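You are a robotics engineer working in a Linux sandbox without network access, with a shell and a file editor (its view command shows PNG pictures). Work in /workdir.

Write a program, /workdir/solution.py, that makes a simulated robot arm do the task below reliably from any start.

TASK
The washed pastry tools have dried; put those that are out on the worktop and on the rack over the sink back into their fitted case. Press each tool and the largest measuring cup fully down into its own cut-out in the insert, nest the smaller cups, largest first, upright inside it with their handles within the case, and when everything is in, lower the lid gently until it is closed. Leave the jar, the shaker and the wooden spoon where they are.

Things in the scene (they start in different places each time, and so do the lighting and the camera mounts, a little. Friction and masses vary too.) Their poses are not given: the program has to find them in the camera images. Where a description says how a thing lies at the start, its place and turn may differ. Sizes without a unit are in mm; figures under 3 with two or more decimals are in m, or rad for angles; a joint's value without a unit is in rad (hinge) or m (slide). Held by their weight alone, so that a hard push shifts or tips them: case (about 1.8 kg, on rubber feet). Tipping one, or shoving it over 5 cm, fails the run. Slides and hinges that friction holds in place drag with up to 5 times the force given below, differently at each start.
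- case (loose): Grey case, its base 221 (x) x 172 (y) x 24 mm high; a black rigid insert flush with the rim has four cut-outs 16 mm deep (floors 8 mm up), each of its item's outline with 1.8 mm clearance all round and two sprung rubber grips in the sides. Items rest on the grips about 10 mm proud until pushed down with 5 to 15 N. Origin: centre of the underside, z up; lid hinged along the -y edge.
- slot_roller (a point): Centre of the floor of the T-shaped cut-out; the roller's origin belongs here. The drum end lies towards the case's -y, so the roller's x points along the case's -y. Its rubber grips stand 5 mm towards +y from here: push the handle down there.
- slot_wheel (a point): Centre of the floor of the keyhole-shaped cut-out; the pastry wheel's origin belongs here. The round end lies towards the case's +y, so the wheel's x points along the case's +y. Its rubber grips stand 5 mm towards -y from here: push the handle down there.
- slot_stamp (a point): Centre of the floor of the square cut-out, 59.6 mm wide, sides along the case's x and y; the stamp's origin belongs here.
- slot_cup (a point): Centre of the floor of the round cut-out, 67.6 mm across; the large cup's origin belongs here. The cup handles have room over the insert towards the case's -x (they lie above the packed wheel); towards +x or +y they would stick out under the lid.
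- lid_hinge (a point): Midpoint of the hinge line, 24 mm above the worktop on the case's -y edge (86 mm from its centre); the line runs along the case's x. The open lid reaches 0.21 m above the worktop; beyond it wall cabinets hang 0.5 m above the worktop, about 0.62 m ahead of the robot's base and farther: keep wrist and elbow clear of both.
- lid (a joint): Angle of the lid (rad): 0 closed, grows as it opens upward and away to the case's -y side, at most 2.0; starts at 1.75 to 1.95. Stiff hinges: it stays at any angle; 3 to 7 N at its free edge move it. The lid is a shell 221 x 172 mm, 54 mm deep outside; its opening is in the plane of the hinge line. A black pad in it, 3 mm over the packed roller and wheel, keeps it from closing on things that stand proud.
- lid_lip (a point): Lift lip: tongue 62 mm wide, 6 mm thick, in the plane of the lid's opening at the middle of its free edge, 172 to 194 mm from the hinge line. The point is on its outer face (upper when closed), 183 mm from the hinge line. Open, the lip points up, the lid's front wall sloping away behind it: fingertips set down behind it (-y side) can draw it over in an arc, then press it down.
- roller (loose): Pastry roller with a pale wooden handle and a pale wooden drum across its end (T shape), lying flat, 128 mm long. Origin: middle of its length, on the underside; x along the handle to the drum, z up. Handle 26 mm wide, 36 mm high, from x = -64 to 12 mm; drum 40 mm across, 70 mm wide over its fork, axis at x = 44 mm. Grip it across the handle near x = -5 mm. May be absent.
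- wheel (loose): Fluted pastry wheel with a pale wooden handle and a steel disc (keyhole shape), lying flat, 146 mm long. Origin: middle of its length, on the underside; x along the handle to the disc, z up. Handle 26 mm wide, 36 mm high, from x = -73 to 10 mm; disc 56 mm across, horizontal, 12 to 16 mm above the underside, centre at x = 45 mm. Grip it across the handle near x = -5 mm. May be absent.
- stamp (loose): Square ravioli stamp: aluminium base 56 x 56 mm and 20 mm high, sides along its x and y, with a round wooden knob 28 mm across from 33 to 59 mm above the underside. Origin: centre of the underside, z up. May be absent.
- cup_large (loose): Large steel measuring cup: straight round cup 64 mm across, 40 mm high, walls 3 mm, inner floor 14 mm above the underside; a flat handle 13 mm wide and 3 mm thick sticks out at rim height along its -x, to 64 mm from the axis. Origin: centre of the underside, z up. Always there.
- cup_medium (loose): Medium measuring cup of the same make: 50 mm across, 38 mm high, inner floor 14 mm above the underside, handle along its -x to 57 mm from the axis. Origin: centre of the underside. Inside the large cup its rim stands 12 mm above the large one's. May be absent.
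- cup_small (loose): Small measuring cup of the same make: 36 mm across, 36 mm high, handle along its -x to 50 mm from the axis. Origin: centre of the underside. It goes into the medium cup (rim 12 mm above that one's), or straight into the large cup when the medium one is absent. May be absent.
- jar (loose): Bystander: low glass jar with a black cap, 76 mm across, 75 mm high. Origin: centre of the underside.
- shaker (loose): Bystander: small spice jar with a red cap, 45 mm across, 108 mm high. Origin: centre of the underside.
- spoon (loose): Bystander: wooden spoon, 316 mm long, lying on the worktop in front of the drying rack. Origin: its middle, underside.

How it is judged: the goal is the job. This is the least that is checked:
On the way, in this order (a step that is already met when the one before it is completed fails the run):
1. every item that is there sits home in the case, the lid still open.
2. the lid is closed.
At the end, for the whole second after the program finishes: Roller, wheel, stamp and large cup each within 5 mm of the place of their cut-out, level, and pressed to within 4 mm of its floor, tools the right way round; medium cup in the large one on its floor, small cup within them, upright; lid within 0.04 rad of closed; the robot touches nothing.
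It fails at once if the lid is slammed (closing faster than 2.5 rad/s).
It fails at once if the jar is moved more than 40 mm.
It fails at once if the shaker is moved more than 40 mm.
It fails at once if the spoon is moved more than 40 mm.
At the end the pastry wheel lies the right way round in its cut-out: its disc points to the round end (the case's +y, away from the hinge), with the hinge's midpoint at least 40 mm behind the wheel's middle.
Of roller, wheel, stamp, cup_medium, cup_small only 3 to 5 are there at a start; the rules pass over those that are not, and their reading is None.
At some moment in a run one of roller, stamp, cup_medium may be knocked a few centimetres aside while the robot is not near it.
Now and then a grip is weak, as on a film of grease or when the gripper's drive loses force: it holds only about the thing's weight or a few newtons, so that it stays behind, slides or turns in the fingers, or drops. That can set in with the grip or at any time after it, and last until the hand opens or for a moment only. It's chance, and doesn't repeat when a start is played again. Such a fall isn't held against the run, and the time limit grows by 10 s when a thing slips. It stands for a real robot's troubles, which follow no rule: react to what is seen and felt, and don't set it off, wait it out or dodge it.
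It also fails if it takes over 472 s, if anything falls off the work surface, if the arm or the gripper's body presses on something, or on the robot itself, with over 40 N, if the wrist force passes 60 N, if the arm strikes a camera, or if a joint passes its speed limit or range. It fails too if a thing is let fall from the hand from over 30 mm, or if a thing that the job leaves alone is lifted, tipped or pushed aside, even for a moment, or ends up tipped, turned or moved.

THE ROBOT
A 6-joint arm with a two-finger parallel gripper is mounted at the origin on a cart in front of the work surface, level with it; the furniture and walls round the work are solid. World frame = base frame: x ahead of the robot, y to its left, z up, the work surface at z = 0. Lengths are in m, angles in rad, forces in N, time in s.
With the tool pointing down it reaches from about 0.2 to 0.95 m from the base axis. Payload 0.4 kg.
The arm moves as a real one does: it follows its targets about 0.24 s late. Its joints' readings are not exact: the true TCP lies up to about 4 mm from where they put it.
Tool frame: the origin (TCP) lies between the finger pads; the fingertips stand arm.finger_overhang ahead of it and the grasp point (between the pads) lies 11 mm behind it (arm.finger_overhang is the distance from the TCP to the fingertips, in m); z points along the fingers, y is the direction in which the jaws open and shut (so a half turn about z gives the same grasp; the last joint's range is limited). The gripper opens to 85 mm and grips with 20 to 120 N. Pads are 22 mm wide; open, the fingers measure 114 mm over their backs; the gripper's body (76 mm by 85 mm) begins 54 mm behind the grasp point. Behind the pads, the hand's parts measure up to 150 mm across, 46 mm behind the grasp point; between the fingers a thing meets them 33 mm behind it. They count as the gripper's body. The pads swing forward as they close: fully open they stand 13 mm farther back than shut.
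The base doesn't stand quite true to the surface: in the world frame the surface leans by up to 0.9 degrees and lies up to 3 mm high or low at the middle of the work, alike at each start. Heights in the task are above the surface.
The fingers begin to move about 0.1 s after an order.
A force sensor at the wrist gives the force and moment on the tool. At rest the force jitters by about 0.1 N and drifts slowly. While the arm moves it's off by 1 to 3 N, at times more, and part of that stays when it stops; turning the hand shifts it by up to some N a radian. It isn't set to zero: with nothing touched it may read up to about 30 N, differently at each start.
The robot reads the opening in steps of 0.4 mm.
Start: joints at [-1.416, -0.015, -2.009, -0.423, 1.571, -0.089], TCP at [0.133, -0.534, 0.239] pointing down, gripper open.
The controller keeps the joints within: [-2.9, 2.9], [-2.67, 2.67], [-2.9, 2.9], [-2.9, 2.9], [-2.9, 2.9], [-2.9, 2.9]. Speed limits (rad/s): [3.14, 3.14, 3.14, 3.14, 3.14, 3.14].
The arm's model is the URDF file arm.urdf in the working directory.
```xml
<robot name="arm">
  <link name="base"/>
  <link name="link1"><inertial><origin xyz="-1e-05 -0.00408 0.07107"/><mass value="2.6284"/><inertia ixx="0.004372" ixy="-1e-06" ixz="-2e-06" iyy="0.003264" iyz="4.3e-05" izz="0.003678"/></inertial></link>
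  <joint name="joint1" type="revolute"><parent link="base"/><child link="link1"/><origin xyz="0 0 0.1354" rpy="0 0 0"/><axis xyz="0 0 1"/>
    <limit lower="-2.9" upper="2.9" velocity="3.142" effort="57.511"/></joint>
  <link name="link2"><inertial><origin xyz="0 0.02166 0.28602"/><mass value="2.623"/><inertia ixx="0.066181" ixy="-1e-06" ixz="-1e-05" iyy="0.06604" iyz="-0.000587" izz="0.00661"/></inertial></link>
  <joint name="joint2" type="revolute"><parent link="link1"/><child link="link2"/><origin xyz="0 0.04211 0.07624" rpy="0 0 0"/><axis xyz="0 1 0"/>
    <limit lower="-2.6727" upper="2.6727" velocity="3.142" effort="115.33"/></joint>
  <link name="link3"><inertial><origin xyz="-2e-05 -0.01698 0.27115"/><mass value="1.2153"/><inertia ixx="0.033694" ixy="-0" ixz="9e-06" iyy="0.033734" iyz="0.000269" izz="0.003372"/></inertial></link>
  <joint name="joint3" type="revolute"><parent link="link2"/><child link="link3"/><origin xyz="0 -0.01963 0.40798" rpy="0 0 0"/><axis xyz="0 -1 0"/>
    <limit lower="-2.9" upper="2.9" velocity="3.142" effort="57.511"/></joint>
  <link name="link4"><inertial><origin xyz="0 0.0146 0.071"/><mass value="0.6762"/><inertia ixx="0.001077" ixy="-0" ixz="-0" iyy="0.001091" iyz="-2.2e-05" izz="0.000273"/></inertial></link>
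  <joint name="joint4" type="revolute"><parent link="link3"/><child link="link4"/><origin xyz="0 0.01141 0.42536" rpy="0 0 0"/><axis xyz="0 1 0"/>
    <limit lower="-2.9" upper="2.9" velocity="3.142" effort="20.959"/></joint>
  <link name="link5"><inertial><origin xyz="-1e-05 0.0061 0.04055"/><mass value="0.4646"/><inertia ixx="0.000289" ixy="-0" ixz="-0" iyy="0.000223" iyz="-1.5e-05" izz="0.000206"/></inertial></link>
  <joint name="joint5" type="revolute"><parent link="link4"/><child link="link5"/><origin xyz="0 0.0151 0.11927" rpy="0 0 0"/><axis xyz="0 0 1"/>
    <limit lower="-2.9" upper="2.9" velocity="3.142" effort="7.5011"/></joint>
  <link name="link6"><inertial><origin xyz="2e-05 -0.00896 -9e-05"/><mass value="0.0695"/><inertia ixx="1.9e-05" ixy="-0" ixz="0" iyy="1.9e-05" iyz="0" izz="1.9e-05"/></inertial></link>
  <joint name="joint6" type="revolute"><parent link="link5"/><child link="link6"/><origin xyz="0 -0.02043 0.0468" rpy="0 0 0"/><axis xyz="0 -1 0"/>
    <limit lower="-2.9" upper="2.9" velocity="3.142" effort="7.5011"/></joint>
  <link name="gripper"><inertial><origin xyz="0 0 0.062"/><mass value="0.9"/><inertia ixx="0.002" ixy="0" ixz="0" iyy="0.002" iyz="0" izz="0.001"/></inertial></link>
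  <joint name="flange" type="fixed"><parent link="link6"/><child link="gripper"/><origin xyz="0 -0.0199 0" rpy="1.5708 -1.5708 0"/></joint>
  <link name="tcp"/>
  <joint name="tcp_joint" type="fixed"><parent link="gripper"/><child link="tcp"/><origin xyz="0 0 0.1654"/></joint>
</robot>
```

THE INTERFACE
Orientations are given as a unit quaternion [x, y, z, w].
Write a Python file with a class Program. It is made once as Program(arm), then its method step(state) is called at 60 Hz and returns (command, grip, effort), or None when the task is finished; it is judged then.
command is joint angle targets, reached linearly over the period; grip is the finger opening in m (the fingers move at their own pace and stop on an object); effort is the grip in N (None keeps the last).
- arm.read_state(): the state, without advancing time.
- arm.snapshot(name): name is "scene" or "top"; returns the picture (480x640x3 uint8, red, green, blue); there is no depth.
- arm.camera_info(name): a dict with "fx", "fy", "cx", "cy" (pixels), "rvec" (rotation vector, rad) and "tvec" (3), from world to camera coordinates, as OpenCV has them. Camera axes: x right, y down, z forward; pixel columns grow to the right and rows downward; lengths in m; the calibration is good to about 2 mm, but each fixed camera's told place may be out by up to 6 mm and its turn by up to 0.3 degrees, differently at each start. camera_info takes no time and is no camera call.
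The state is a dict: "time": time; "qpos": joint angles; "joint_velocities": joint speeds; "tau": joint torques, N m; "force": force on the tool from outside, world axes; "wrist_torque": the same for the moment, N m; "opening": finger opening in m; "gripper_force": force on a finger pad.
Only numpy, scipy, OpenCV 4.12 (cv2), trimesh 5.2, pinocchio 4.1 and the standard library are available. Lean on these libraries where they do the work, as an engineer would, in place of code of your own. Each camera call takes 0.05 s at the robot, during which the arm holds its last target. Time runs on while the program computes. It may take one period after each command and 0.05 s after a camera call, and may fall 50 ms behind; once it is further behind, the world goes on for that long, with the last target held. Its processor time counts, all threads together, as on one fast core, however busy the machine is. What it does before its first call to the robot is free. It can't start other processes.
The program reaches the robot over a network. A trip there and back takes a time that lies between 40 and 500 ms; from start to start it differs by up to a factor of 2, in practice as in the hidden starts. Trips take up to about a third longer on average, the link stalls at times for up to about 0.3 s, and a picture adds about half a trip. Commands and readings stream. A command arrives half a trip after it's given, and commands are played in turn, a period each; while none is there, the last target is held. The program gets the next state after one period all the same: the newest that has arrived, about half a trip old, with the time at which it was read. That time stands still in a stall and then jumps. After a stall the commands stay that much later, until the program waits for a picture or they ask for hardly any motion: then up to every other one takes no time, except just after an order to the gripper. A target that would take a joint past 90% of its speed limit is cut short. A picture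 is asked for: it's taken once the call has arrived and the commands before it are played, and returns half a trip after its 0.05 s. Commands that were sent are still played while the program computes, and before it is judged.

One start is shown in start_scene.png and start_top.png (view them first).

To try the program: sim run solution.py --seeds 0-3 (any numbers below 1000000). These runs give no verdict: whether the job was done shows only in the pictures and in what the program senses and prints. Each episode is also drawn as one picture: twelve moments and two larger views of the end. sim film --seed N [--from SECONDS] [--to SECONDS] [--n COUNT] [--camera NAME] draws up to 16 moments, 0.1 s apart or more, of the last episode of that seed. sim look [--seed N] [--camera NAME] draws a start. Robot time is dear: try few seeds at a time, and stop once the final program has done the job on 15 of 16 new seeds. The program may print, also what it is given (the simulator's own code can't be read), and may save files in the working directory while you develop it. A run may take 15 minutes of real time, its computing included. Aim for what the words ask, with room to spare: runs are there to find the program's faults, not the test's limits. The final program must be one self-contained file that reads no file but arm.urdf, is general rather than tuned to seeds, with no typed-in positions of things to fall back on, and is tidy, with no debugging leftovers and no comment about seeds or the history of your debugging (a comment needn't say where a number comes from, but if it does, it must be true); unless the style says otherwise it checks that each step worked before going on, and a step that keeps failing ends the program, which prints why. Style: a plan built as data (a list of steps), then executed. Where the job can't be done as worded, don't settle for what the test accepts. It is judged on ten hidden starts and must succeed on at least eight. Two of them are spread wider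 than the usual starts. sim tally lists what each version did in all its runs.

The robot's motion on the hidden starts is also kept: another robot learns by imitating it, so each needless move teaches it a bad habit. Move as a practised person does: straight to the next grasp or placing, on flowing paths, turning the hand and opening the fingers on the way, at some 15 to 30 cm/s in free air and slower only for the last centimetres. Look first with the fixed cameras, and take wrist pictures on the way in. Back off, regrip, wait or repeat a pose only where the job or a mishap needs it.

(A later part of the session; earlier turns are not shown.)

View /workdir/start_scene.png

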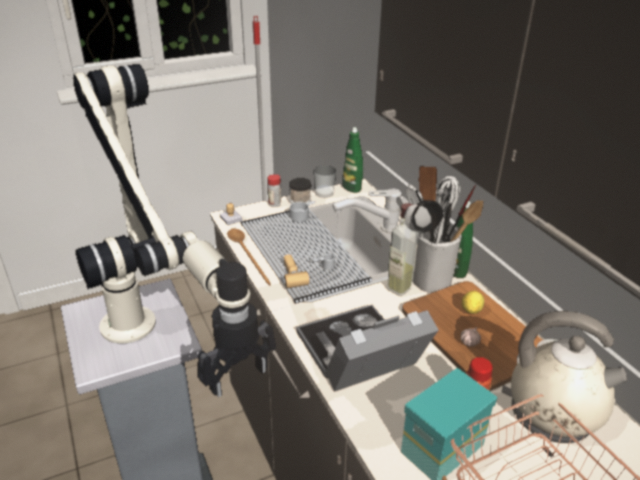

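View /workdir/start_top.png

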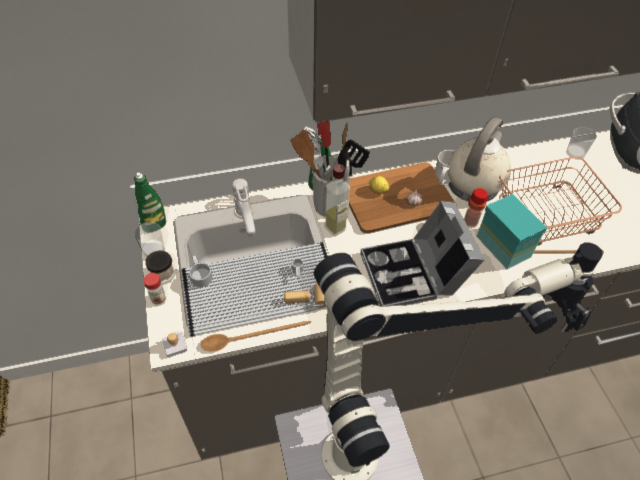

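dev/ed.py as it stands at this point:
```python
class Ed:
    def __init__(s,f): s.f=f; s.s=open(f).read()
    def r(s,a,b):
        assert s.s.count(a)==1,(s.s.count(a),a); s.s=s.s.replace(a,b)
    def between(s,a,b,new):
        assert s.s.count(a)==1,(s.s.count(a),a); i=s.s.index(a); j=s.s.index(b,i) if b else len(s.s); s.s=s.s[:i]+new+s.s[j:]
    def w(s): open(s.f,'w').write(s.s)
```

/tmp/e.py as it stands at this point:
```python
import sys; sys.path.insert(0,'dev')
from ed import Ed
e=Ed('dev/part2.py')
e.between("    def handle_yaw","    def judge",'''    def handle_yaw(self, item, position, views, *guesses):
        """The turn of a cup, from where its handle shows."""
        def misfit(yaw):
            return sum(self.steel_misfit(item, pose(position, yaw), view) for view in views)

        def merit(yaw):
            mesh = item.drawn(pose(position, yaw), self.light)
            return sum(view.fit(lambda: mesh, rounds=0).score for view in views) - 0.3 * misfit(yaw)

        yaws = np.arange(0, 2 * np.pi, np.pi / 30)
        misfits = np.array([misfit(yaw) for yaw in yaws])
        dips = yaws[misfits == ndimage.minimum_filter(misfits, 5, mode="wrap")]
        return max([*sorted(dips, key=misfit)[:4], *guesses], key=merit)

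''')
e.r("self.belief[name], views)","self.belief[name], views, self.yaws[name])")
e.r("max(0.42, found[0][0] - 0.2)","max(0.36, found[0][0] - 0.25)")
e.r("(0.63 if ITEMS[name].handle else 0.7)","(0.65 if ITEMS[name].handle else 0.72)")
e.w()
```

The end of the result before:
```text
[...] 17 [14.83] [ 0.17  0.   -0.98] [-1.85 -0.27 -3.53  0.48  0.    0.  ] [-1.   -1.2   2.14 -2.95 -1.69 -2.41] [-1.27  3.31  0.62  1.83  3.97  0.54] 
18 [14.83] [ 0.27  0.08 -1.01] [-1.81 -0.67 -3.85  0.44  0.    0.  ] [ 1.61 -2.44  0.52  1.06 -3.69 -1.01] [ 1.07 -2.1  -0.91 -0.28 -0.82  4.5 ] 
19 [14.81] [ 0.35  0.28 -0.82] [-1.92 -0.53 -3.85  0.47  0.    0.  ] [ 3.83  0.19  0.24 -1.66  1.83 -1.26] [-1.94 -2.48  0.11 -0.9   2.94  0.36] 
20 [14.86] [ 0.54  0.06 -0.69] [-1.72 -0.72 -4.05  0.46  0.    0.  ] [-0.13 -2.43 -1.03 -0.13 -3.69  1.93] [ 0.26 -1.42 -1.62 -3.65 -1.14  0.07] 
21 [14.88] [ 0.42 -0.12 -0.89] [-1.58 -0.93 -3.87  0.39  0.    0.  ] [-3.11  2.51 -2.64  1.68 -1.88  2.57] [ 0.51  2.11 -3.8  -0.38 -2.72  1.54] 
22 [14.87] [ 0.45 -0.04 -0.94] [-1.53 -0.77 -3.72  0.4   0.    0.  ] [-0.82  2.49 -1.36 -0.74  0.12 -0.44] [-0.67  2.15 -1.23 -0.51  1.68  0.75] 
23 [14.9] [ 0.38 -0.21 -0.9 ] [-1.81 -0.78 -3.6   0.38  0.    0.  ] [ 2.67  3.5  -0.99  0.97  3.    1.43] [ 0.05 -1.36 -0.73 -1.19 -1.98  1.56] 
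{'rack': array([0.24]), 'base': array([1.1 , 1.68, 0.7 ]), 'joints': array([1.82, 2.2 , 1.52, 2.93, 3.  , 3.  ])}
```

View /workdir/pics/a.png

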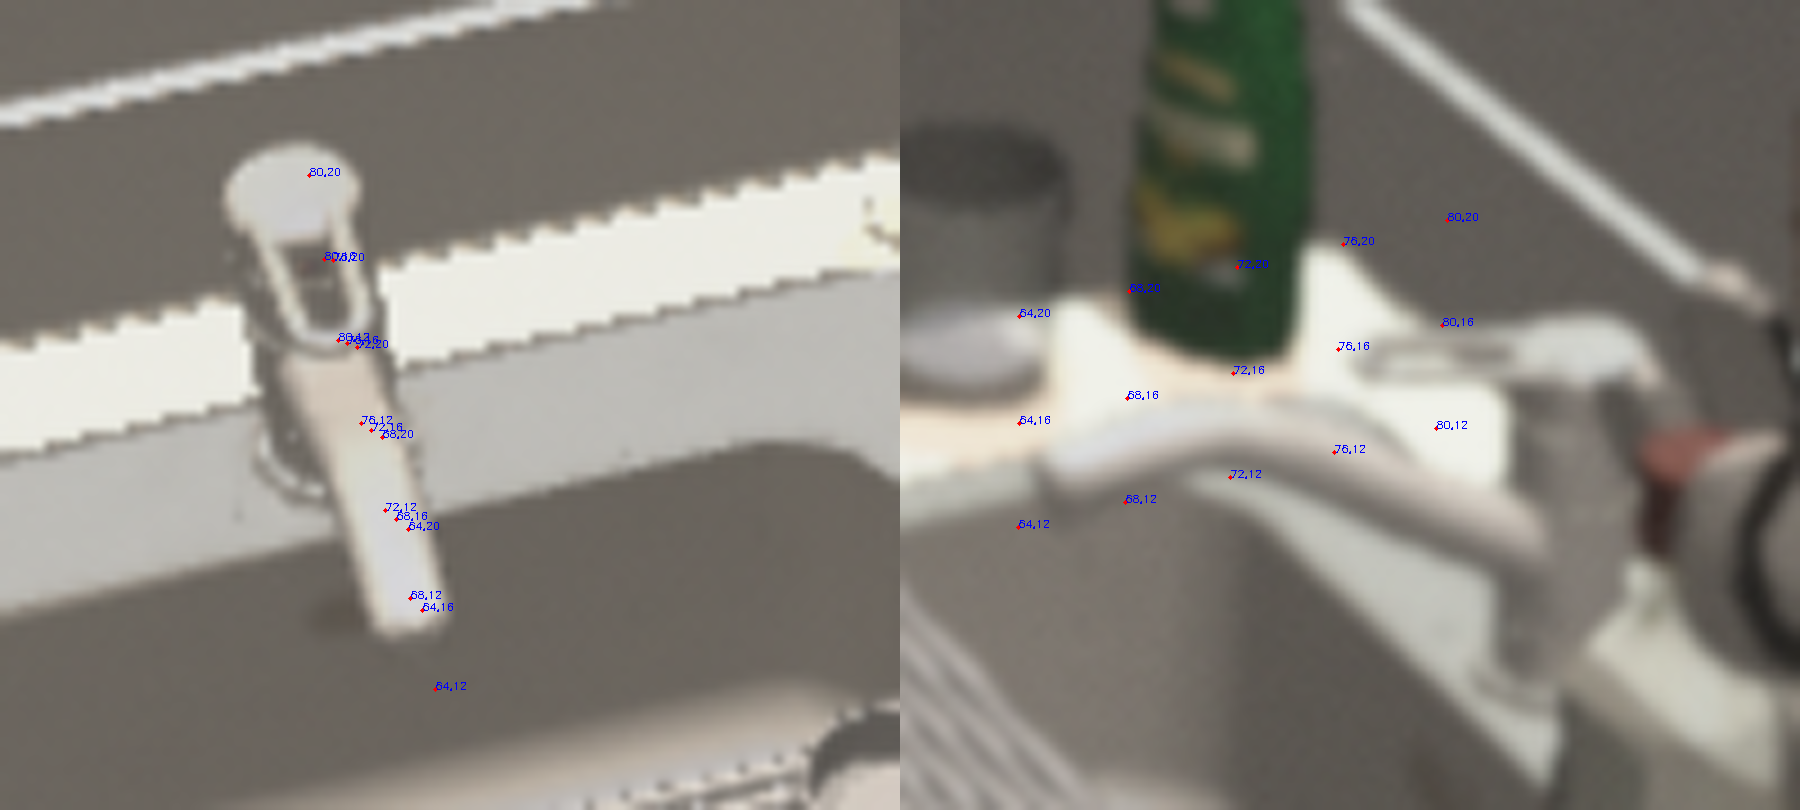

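```bash
cd /workdir; cat > /tmp/e.py <<'E'
import sys; sys.path.insert(0,'dev')
from ed import Ed
e=Ed('dev/part1.py')
e.r("RACK_HEIGHT = 0.012","RACK_HEIGHT = 0.015")
e.w()
e=Ed('dev/part2.py')
e.r("; self.fd=getattr(self,'fd',{}); self.fd[name]=found","\n            self.fd=getattr(self,'fd',{}); self.fd[name]=found #D")
e.r("self.dbg = []","self.dbg = [] #D"); e.r("self.dbg.append(seen)","self.dbg.append(seen) #D"); e.r("            self.bs=found[0][0]\n","")
e.r("self.rack = None","self.rack = self.held_turn = None")
e.r("        if fit.score > least:","        self.lastfit=fit #D\n        if fit.score > least:")
e.r("lambda: mesh, reach=reach)","lambda: mesh, reach=reach)\n        dbg('wrist',view.camera.name,self.lastfit.score,self.lastfit.shift,level=2) #D")
e.r("    def footprints(",'''    def take(self, name, q, turn):
        """The item is now between the pads, turned by `turn` in the hand frame."""
        def mismatch():
            point = apply(np.linalg.solve(self.hand(q), self.item(name)), ITEMS[name].hold)
            return (point - self.belief["held"])[::2]

        self.held_turn = turn
        self.belief.assume("held", np.zeros(3), [0.02, 0.0003, 0.02])
        self.belief.observe(mismatch, 0, 0.0005)
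        dbg('held',self.belief['held']*1e3,apply(np.linalg.solve(self.hand(q), self.item(name)), ITEMS[name].hold)*1e3,level=2) #D
        del self.yaws[name]

    def held(self, name):
        """The pose of the held item in the hand frame."""
        return pose(self.belief["held"]) @ self.held_turn @ pose(-np.array(ITEMS[name].hold))

    def sight_held(self, name, scene, q):
        item, hand = ITEMS[name], self.hand(q)
        fingers = [finger_mesh(item.width).at(hand @ pose(-tip_reach(item.width) * UP, yaw)) for yaw in (0, np.pi)]
        if hand[:3, 1] @ (scene.camera.position - hand[:3, 3]) > 0:
            fingers.reverse()

        def shape(dx, dz, tilt):
            T = hand @ pose(self.belief["held"] + (dx, 0, dz), pitch=tilt) @ self.held_turn @ pose(-np.array(item.hold))
            return fingers[0] + item.drawn(T, self.light, standing=False) + fingers[1]

        fit = scene.fit(shape, [0, 0, 0], [0.002, 0.002, 0.05], rounds=4)
        dbg('inhand',fit.score,fit.shift,fit.values*[1e3,1e3,1]) #D

    def obstacles(self, but):
        """Upright cylinders (x, y, radius, bottom, top) that the hand must keep clear of."""
        cylinders = [(SPOUT[0] + 0.012 + dx, SPOUT[1], 0.013, 0.12, 0.16) for dx in np.arange(0, 0.1, 0.015)]
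        cylinders += [(x, y, radius, 0, height) for x, y, radius, height in self.bystanders]
        for name in self.yaws.keys() - {but}:
            top = self.belief[name][2] + max(ITEMS[name].height, 0.04)
            cylinders += [(*disc, 0, top) for disc in footprint(name, self.item(name))]
        return np.array(cylinders)

    def footprints(''')
e.w()
e=Ed('dev/part1.py')
e.r("RACK_HEIGHT = 0.015\n","SPOUT = np.array([0.647, 0.123])  # the end of the tap, a fixture that overhangs the rack\nRACK_HEIGHT = 0.015\n")
e.r("def finger_mesh",'''def tip_reach(opening):
    """How far the fingertips stand ahead of the TCP; they swing back as the hand opens."""
    return np.sqrt(0.0575**2 - (opening / 2 - 0.0057)**2) - 0.0492


def finger_mesh''')
e.w()
E
python3 /tmp/e.py
cat > dev/part3.py <<'E'
# -------------------------------------------------------------------------------------- motion
# A waypoint is an array (x, y, z, yaw, pitch, roll) of the hand frame, its yaw not wrapped.

FAST, CAREFUL = 0.29, 0.1  # m/s
TURN_SPEED = 1.7
TRAVEL_HEIGHT = 0.1  # of the empty hand
LOOK_POSITION = (0.15, -0.29, 0.15)  # with the hand here, the arm hides nothing from the cameras


def waypoint(T, near_yaw):
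    roll, pitch, yaw = pin.rpy.matrixToRpy(T[:3, :3].copy())
    return np.r_[T[:3, 3], near_yaw + wrap(yaw - near_yaw), pitch, roll]


def frame(point):
    return pose(point[:3], *point[3:])


def shifted(point, offset):
    return np.r_[point[:3] + offset, point[3:]]


def backed_off(point, distance):
    return shifted(point, frame(point)[:3, 2] * distance)


def round_the_tap(start, end):
    """Waypoints from start to end that keep the turning hand away from the tap."""
    lane = SPOUT[0] - 0.095

    def gate(point):
        near = point[0] > lane and abs(point[1] - SPOUT[1]) < 0.095
        return np.r_[lane, point[1:]] if near else point

    first, last = gate(start), gate(end)
    points = [first]
    if (first[1] - SPOUT[1]) * (last[1] - SPOUT[1]) < 0:
        passing = first + (last - first) * (SPOUT[1] - first[1]) / (last[1] - first[1])
        points.append(gate(passing))
    return points + [last, end]


class Robot:
    """Motions of the arm, as generators that set the targets for one period each time they yield."""
    BLEND = np.hanning(27) / np.hanning(27).sum()
    LEAD = 0.1  # targets are given this much ahead, which makes up for a part of the arm's lag

    def __init__(self, arm, world, state):
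        self.arm, self.world, self.state = arm, world, state
        self.q = self.command = np.array(state["qpos"])
        self.opening, self.effort = 0.085, 40.0

    def target(self):
        return waypoint(self.world.hand(self.q), self.q[0] - self.q[5])

    def position(self):
        return self.world.hand(self.state["qpos"])[:3, 3]

    def aim(self, point):
        q = self.world.joints_for(frame(point), self.q)
        self.q, self.command = q, np.clip(q + (q - self.q) * self.LEAD * RATE, -2.89, 2.89)

    def follow(self, *legs):
        """Move through legs of (speed, waypoint, waypoint, ...) without a stop, rounding the corners."""
        points, times = [self.target()], [0.0]
        for speed, *ends in legs:
            for end in ends:
                change = end - points[-1]
                swing = np.arctan2(end[1], end[0]) - np.arctan2(points[-1][1], points[-1][0])
                turn = max(abs(change[3] - swing), 1.5 * np.linalg.norm(change[4:]))
                times.append(times[-1] + max(np.linalg.norm(change[:3]) / speed, turn / TURN_SPEED, 1e-6))
                points.append(end)
        blend = len(self.BLEND) // 2 - 1
        ticks = np.arange(-blend, np.ceil(times[-1] * RATE) + blend + 2) / RATE
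        path = np.array([np.interp(ticks, times, column) for column in np.transpose(points)])
        for point in ndimage.convolve1d(path, self.BLEND, axis=1, mode="nearest").T:
            self.aim(point)
            yield

    @staticmethod
    def wait(seconds):
        for _ in range(round(seconds * RATE)):
            yield

    def fingers_stopped(self):
        openings = []
        while len(openings) < 8 or np.ptp(openings[-8:]) > 0.0005:
            time = self.state["time"]
            yield
            if self.state["time"] > time:
                openings.append(self.state["opening"])

    def picture(self, name):
        view = self.world.view(name, self.arm.snapshot(name))
        self.state = self.arm.read_state()
        return view

    def press(self, lowest, force, rest):
        """Go down until the hand pushes with `force` or reaches the height `lowest`."""
        point = self.target()
        while self.state["force"][2] - rest[2] < force and self.position()[2] > lowest + 0.0003:
            point[2] = max(point[2] - 0.004 / RATE, lowest - 0.002)
            self.aim(point)
            yield
        return self.position()[2]


# ------------------------------------------------------------------------------ grasp planning

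LIFT = 0.055  # the hand comes and goes this far along its own axis


class Grasp(NamedTuple):
    point: np.ndarray
    opening: float
    turn: np.ndarray  # of the item in the hand frame
    slot_yaw: float  # of the item in the case frame
    final_yaw: float  # of the hand over the case


def hand_outline(opening):
    """Points on the fingers, the knuckles and the body, in the hand frame, swept along the way in."""
    def lattice(xs, ys, zs):
        return np.stack(np.meshgrid(xs, np.r_[ys, np.negative(ys)], zs), axis=-1).reshape(-1, 3)

    half = opening / 2 / MM
    fingers = lattice([-11, 0, 11], [half, half + 12], [-8, 10, 30])
    knuckles = lattice([-16, 0, 16], np.linspace(35, 56 + 0.45 * half, 3), np.arange(35, 160, 25))
    body = [(x, y, z) for x, y in circle() * (39, 43) for z in range(60, 220, 25)]
    return np.vstack([fingers, knuckles, body]) * MM


def clearance(points, cylinders):
    beside = np.linalg.norm(points[:, None, :2] - cylinders[:, :2], axis=2) - cylinders[:, 2]
    beyond = np.maximum(cylinders[:, 3] - points[:, 2:], points[:, 2:] - cylinders[:, 4])
    return np.maximum(beside, beyond).min()


def plan_grasp(world, name, hand_yaw):
    """The grasp that has room round it and needs the least turning and leaning."""
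    item, T = ITEMS[name], world.item(name)
    hold, obstacles = apply(T, item.hold), world.obstacles(but=name)
    slot = apply(world.case(), (*item.slot, 0))
    opening = min(item.width + 0.022, 0.085)
    outline = hand_outline(opening)
    if item.handle:
        twists = [0, -0.3, 0.3, -0.6, 0.6]
    else:
        twists = np.arange(0, np.pi, np.pi / 8) if name == "stamp" else [0]

    def within_range(yaw, place):
        return abs(np.arctan2(place[1], place[0]) - 0.09 - yaw) < 2.65

    options = []
    for twist in twists:
        for lean in np.arange(-4, 5) * 0.12:
            for half_turns in range(-4, 3):
                yaw = world.yaws[name] % (2 * np.pi) + twist + half_turns * np.pi
                if not within_range(yaw, hold):
                    continue
                point = backed_off(np.r_[hold + 0.006 * abs(lean) * UP, yaw, lean, 0], tip_reach(item.width))
                room = clearance(apply(frame(point), outline), obstacles)
                cost = 1500 * max(0.007 - room, 0) + 4 * abs(lean) + abs(yaw - hand_yaw)
                cost += 3 * abs(twist) if item.handle else 0
                turn = pose(yaw=yaw, pitch=lean).T @ pose(yaw=world.yaws[name])
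                for slot_yaw in item.slot_yaw + np.arange(-4 * np.pi, 4.1 * np.pi, item.symmetry):
                    final = yaw + world.case_yaw + slot_yaw - world.yaws[name]
                    jaws_towards_lid = name == "stamp" and abs(wrap(final - world.case_yaw, np.pi)) < 0.75
                    if within_range(final, slot) and not jaws_towards_lid:
                        options.append((cost + abs(final - yaw), Grasp(point, opening, turn, slot_yaw, final)))
    return min(options, key=lambda option: option[0])[1]


# ------------------------------------------------------------------------------------- the job

class Step(NamedTuple):
    action: str  # the name of a method of Job
    item: str = None


def packing_steps(name):
    return [Step(action, name) for action in ("grasp", "carry", "seat", "release")]


class Job:
    def __init__(self, robot, world):
        self.robot, self.world = robot, world
        self.plan = [Step("survey")]
        self.current = None

    def run(self):
        while self.plan:
            step = self.plan.pop(0)
            dbg('step',*step,level=2) #D
            try:
                yield from getattr(self, step.action)(*filter(None, [step.item]))
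            except Mishap as mishap:
                print(step, mishap)
                return

    def survey(self):
        robot, world = self.robot, self.world
        yield from robot.follow((FAST, np.r_[LOOK_POSITION, -1.0, 0, 0]))
        yield from robot.wait(0.25)
        top, scene = robot.picture("top"), robot.picture("scene")
        for view in (top, scene):
            world.sight_wrist(view, robot.state["qpos"], reach=9)
        world.find_case(top, scene)
        world.find_rack(top, scene)
        world.find_bystanders(top)
        world.hide_bystanders(top)
        world.find_light(top, scene)
        world.find_items(ITEMS, ((WORK_AREA[0, 0], world.rack[0][1] - 0.06), WORK_AREA[1]), top, scene)
        dbg('case',world.belief['case'],world.case_yaw,world.lid_angle,[(s.name,round(s.score,2)) for s in world.dbg]) #D
        self.plan = [step for name in ITEMS if name in world.yaws for step in packing_steps(name)] + [Step("close_lid")]

    def grasp(self, name):
        robot, world, item = self.robot, self.world, ITEMS[name]
        here = robot.target()
        grasp = self.current = plan_grasp(world, name, here[3])
        dbg('grasp',name,grasp.point,grasp.final_yaw) #D
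        clear = backed_off(here, max(TRAVEL_HEIGHT - here[2], 0))
        above = backed_off(grasp.point, LIFT)
        for _ in robot.follow((FAST, clear, *round_the_tap(clear, above)), (0.16, grasp.point)):
            if np.linalg.norm(robot.target()[:3] - here[:3]) > 0.06:
                robot.opening = grasp.opening
            yield
        robot.opening, robot.effort = 0.0, 70.0
        yield from robot.wait(0.25)
        top = robot.picture("top")
        world.sight_wrist(top, robot.state["qpos"])
        yield from robot.fingers_stopped()
        dbg('gripped',robot.state['opening']*1e3,robot.state['gripper_force']) #D
        if abs(robot.state["opening"] - item.width) > 0.004:
            raise Mishap("missed")
        world.take(name, robot.state["qpos"], grasp.turn)

    def over_slot(self, name, height, offset=(0, 0)):
        """The waypoint at which the held item's underside is at a height over its place."""
        world, grasp = self.world, self.current
        item = world.case() @ pose((*np.add(ITEMS[name].slot, offset), height), grasp.slot_yaw)
        return waypoint(item @ np.linalg.inv(world.held(name)), grasp.final_yaw)

    def carry(self, name):
        robot, world, item = self.robot, self.world, ITEMS[name]
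        lifted = backed_off(robot.target(), LIFT)
        hover = self.over_slot(name, 0.085, (0, 0 if item.handle else 0.08))
        yield from robot.follow((0.2, lifted), (FAST, *round_the_tap(lifted, hover)))
        yield from robot.wait(0.25)
        scene = robot.picture("scene")
        world.sight_wrist(scene, robot.state["qpos"])
        world.sight_wrist(robot.picture("top"), robot.state["qpos"])
        if abs(robot.state["opening"] - item.width) > 0.004:
            raise Mishap("dropped")
        world.sight_held(name, scene, robot.state["qpos"])

    def seat(self, name):
        robot = self.robot
        rest = np.array(robot.state["force"])
        floor = FLOOR_HEIGHT + CUP_FLOOR * getattr(self, "cups", 0)
        self.cups = getattr(self, "cups", 0) + name.startswith("cup")
        start = max(RIM_HEIGHT, floor) + 0.004
        yield from robot.follow((FAST, self.over_slot(name, 0.07)), (CAREFUL, self.over_slot(name, start)))
        home = self.over_slot(name, floor)
        dbg('home',home,level=2) #D
        z = yield from robot.press(home[2] - 0.004, 20 if floor < 0.01 else 4, rest)
        dbg('pressed',name,(z-home[2])*1e3,robot.state['force']-rest) #D

    def release(self, name):
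        robot = self.robot
        robot.opening = ITEMS[name].width + 0.012
        yield from robot.wait(0.1)
        robot.picture("top")

    def close_lid(self):
        robot, world = self.robot, self.world
        here = robot.target()
        side = min((-1, 1), key=lambda s: abs(world.case_yaw + s * np.pi / 2 - here[3]))

        def on_lip(angle, gap=0.0):
            """The waypoint at which the shut fingertips lie against the outer face of the lip."""
            lean = np.interp(angle, (0.5, 1.9), (0.36, 0.1))
            lid, hand = pose(HINGE, roll=angle), pose(roll=-lean)
            if angle + lean > np.pi / 2:
                tips = apply(lid, (0, 0.194, 0.006)) - apply(hand, (0, 0.011 + gap, 0.012))
            else:
                radius = max(0.182, 0.176 + 0.022 * np.cos(angle + lean))
                tips = apply(lid, (0, radius, 0.006)) - apply(hand, (0, 0.011, 0))
            T = world.case() @ pose(tips) @ hand @ pose(tip_reach(0) * UP, side * np.pi / 2)
            return waypoint(T, world.case_yaw + side * np.pi / 2)

        behind = on_lip(world.lid_angle, gap=0.008)
        over = backed_off(behind, 0.04)
        rise = shifted(over, apply(pose(yaw=world.case_yaw), (0, 0.07, 0)))
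        clear = backed_off(here, max(TRAVEL_HEIGHT - here[2], 0))
        arc = [on_lip(angle) for angle in np.linspace(world.lid_angle, 0.03, 30)]
        for _ in robot.follow((FAST, clear, rise, over), (CAREFUL, behind), (0.04, arc[0]), (0.15, *arc[1:-2]), (0.06, *arc[-2:])):
            if robot.target()[2] > 0.13:
                robot.opening = 0.0
            yield
        rest = np.array(robot.state["force"])
        z = yield from robot.press(on_lip(0)[2] - 0.004, 12, rest)
        dbg('lid',(z-on_lip(0)[2])*1e3,robot.state['force']-rest) #D
        yield from robot.follow((0.2, backed_off(robot.target(), 0.08)))


class Program:
    def __init__(self, arm):
        self.arm, self.kinematics = arm, Kinematics()
        self.robot = self.job = None

    def step(self, state):
        if self.job is None:
            world = World({name: self.arm.camera_info(name) for name in CAMERA_BLUR}, self.kinematics)
            self.robot = Robot(self.arm, world, state)
            self.job = Job(self.robot, world).run()
        self.robot.state = state
        if next(self.job, "finished"):
            return None
        return self.robot.command, self.robot.opening, self.robot.effort
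E
cat > dev/wrap.py <<'E'


import pickle as _pk, time as _tm, traceback as _tb
np.set_printoptions(precision=3, suppress=True, linewidth=200)
_L = dict(log=[], shots=[], ev=[])
def dbg(*a, level=1):
    t = _L['log'][-1]['time'] if _L['log'] else 0
    _L['ev'].append((t, len(_L['log']), a))
    if level < 2: print('%.1f' % t, *[round(float(x), 3) if isinstance(x, (float, np.floating)) else x for x in a])
class _Arm:
    def __init__(s, a): s.a = a
    def __getattr__(s, n): return getattr(s.a, n)
    def snapshot(s, n):
        im = s.a.snapshot(n); w = s.p.robot.world
        _L['shots'].append(dict(n=n, im=im, st=s.a.read_state(), k=len(_L['log']), step=[e[2][1:] for e in _L['ev'] if e[2][0]=='step'][-1],
            belief=copy.deepcopy(w.belief.__dict__), world=copy.deepcopy({k: v for k, v in w.__dict__.items() if k not in ('belief','kinematics','cameras','dbg','fd','lastfit')})))
        return im
_P = Program
class Program(_P):
    def __init__(s, arm):
        a = _Arm(arm); a.p = s; _P.__init__(s, a); s.f = 'data/r_%d.pkl' % int(_tm.time() * 10); s.n = dict(log=0, shots=0, ev=0)
    def flush(s):
        with open(s.f, 'ab') as f: _pk.dump({**{k: _L[k][s.n[k]:] for k in s.n}, 'cam': {n: s.arm.camera_info(n) for n in ('top', 'scene')}}, f)
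        s.n = {k: len(_L[k]) for k in s.n}
    def step(s, st):
        if not _L['log']: print(s.f)
        try: r = _P.step(s, st)
        except Exception: print(_tb.format_exc()); r = None
        if r is not None:
            R = s.robot; _L['log'].append(dict(st, cmd=r[0], grip=r[1], tgt=R.target(), pos=R.position()))
        if r is None or len(_L['log']) % 10 == 0: s.flush()
        return r
E
cat > dev/build.sh <<'E'
cd /workdir
cat dev/part[123].py dev/wrap.py > dev/sol_dev.py
cat dev/part[123].py | grep -v '#D$' > solution.py
E
cat >> dev/u.py <<'E'
def load(f):
    if isinstance(f,int): f=sorted(glob.glob('/workdir/data/r_*'))[f]
    d=dict(log=[],shots=[],ev=[]); h=open(f,'rb')
    while True:
        try: x=pickle.load(h)
        except Exception: return d
        d['cam']=x.pop('cam')
        for k in x: d[k]+=x[k]
np.set_printoptions(precision=2,suppress=True,linewidth=200)
def dbg(*a,**k): pass
E
sh dev/build.sh; time sim run dev/sol_dev.py --seeds 0
```

```text
seed 0: ran (59.42 s, 2.59 s of it while the program computed)
  peaks (forces smoothed over 0.04 s; joint_speed as a share of its limit): {'wrist_N': 34.47, 'joint_speed': 0.45}
  printed:
    data/r_17992201975.pkl
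    1.4 case [ 0.506 -0.275 -0.   ] -0.296 1.914 [('roller', 0.92), ('wheel', 0.95), ('stamp', 0.94), ('cup_large', 0.93), ('cup_medium', 0.92), ('cup_small', 0.91)]
    1.4 grasp wheel [ 0.485  0.276  0.043 -1.515  0.     0.   ] -1.867
    8.8 gripped 24.339 72.191
    11.4 inhand 0.741 [-0.062 -1.266] [ -7.263 -11.324  -0.097]
    19.9 pressed wheel -0.133 [-8.678  4.628 20.338]
    20.0 grasp roller [ 0.585  0.044  0.043 -2.565  0.     0.   ] -1.867
    23.6 gripped 24.339 72.003
    25.6 inhand 0.763 [ 0.148 -0.925] [ -8.984 -10.297  -0.035]
    33.8 pressed roller -0.105 [-7.364  4.913 20.097]
    33.9 grasp stamp [ 0.412  0.392  0.043 -1.929  0.     0.   ] -2.652
    38.6 gripped 25.935 68.754
    41.8 inhand 0.728 [-0.947 -0.333] [-4.696 -3.328  0.09 ]
    50.5 pressed stamp -0.093 [-8.999  4.912 20.148]
    50.6 grasp cup_large [ 0.519  0.144  0.04  -1.546  0.     0.   ] -0.296
    54.6 gripped 64.638 7.435
    Step(action='carry', item='cup_large') dropped
seed 0 drawn, picture: /workdir/pics/film_37_0.png
1 run

real	2m39.903s
user	0m0.021s
sys	0m0.021s
```

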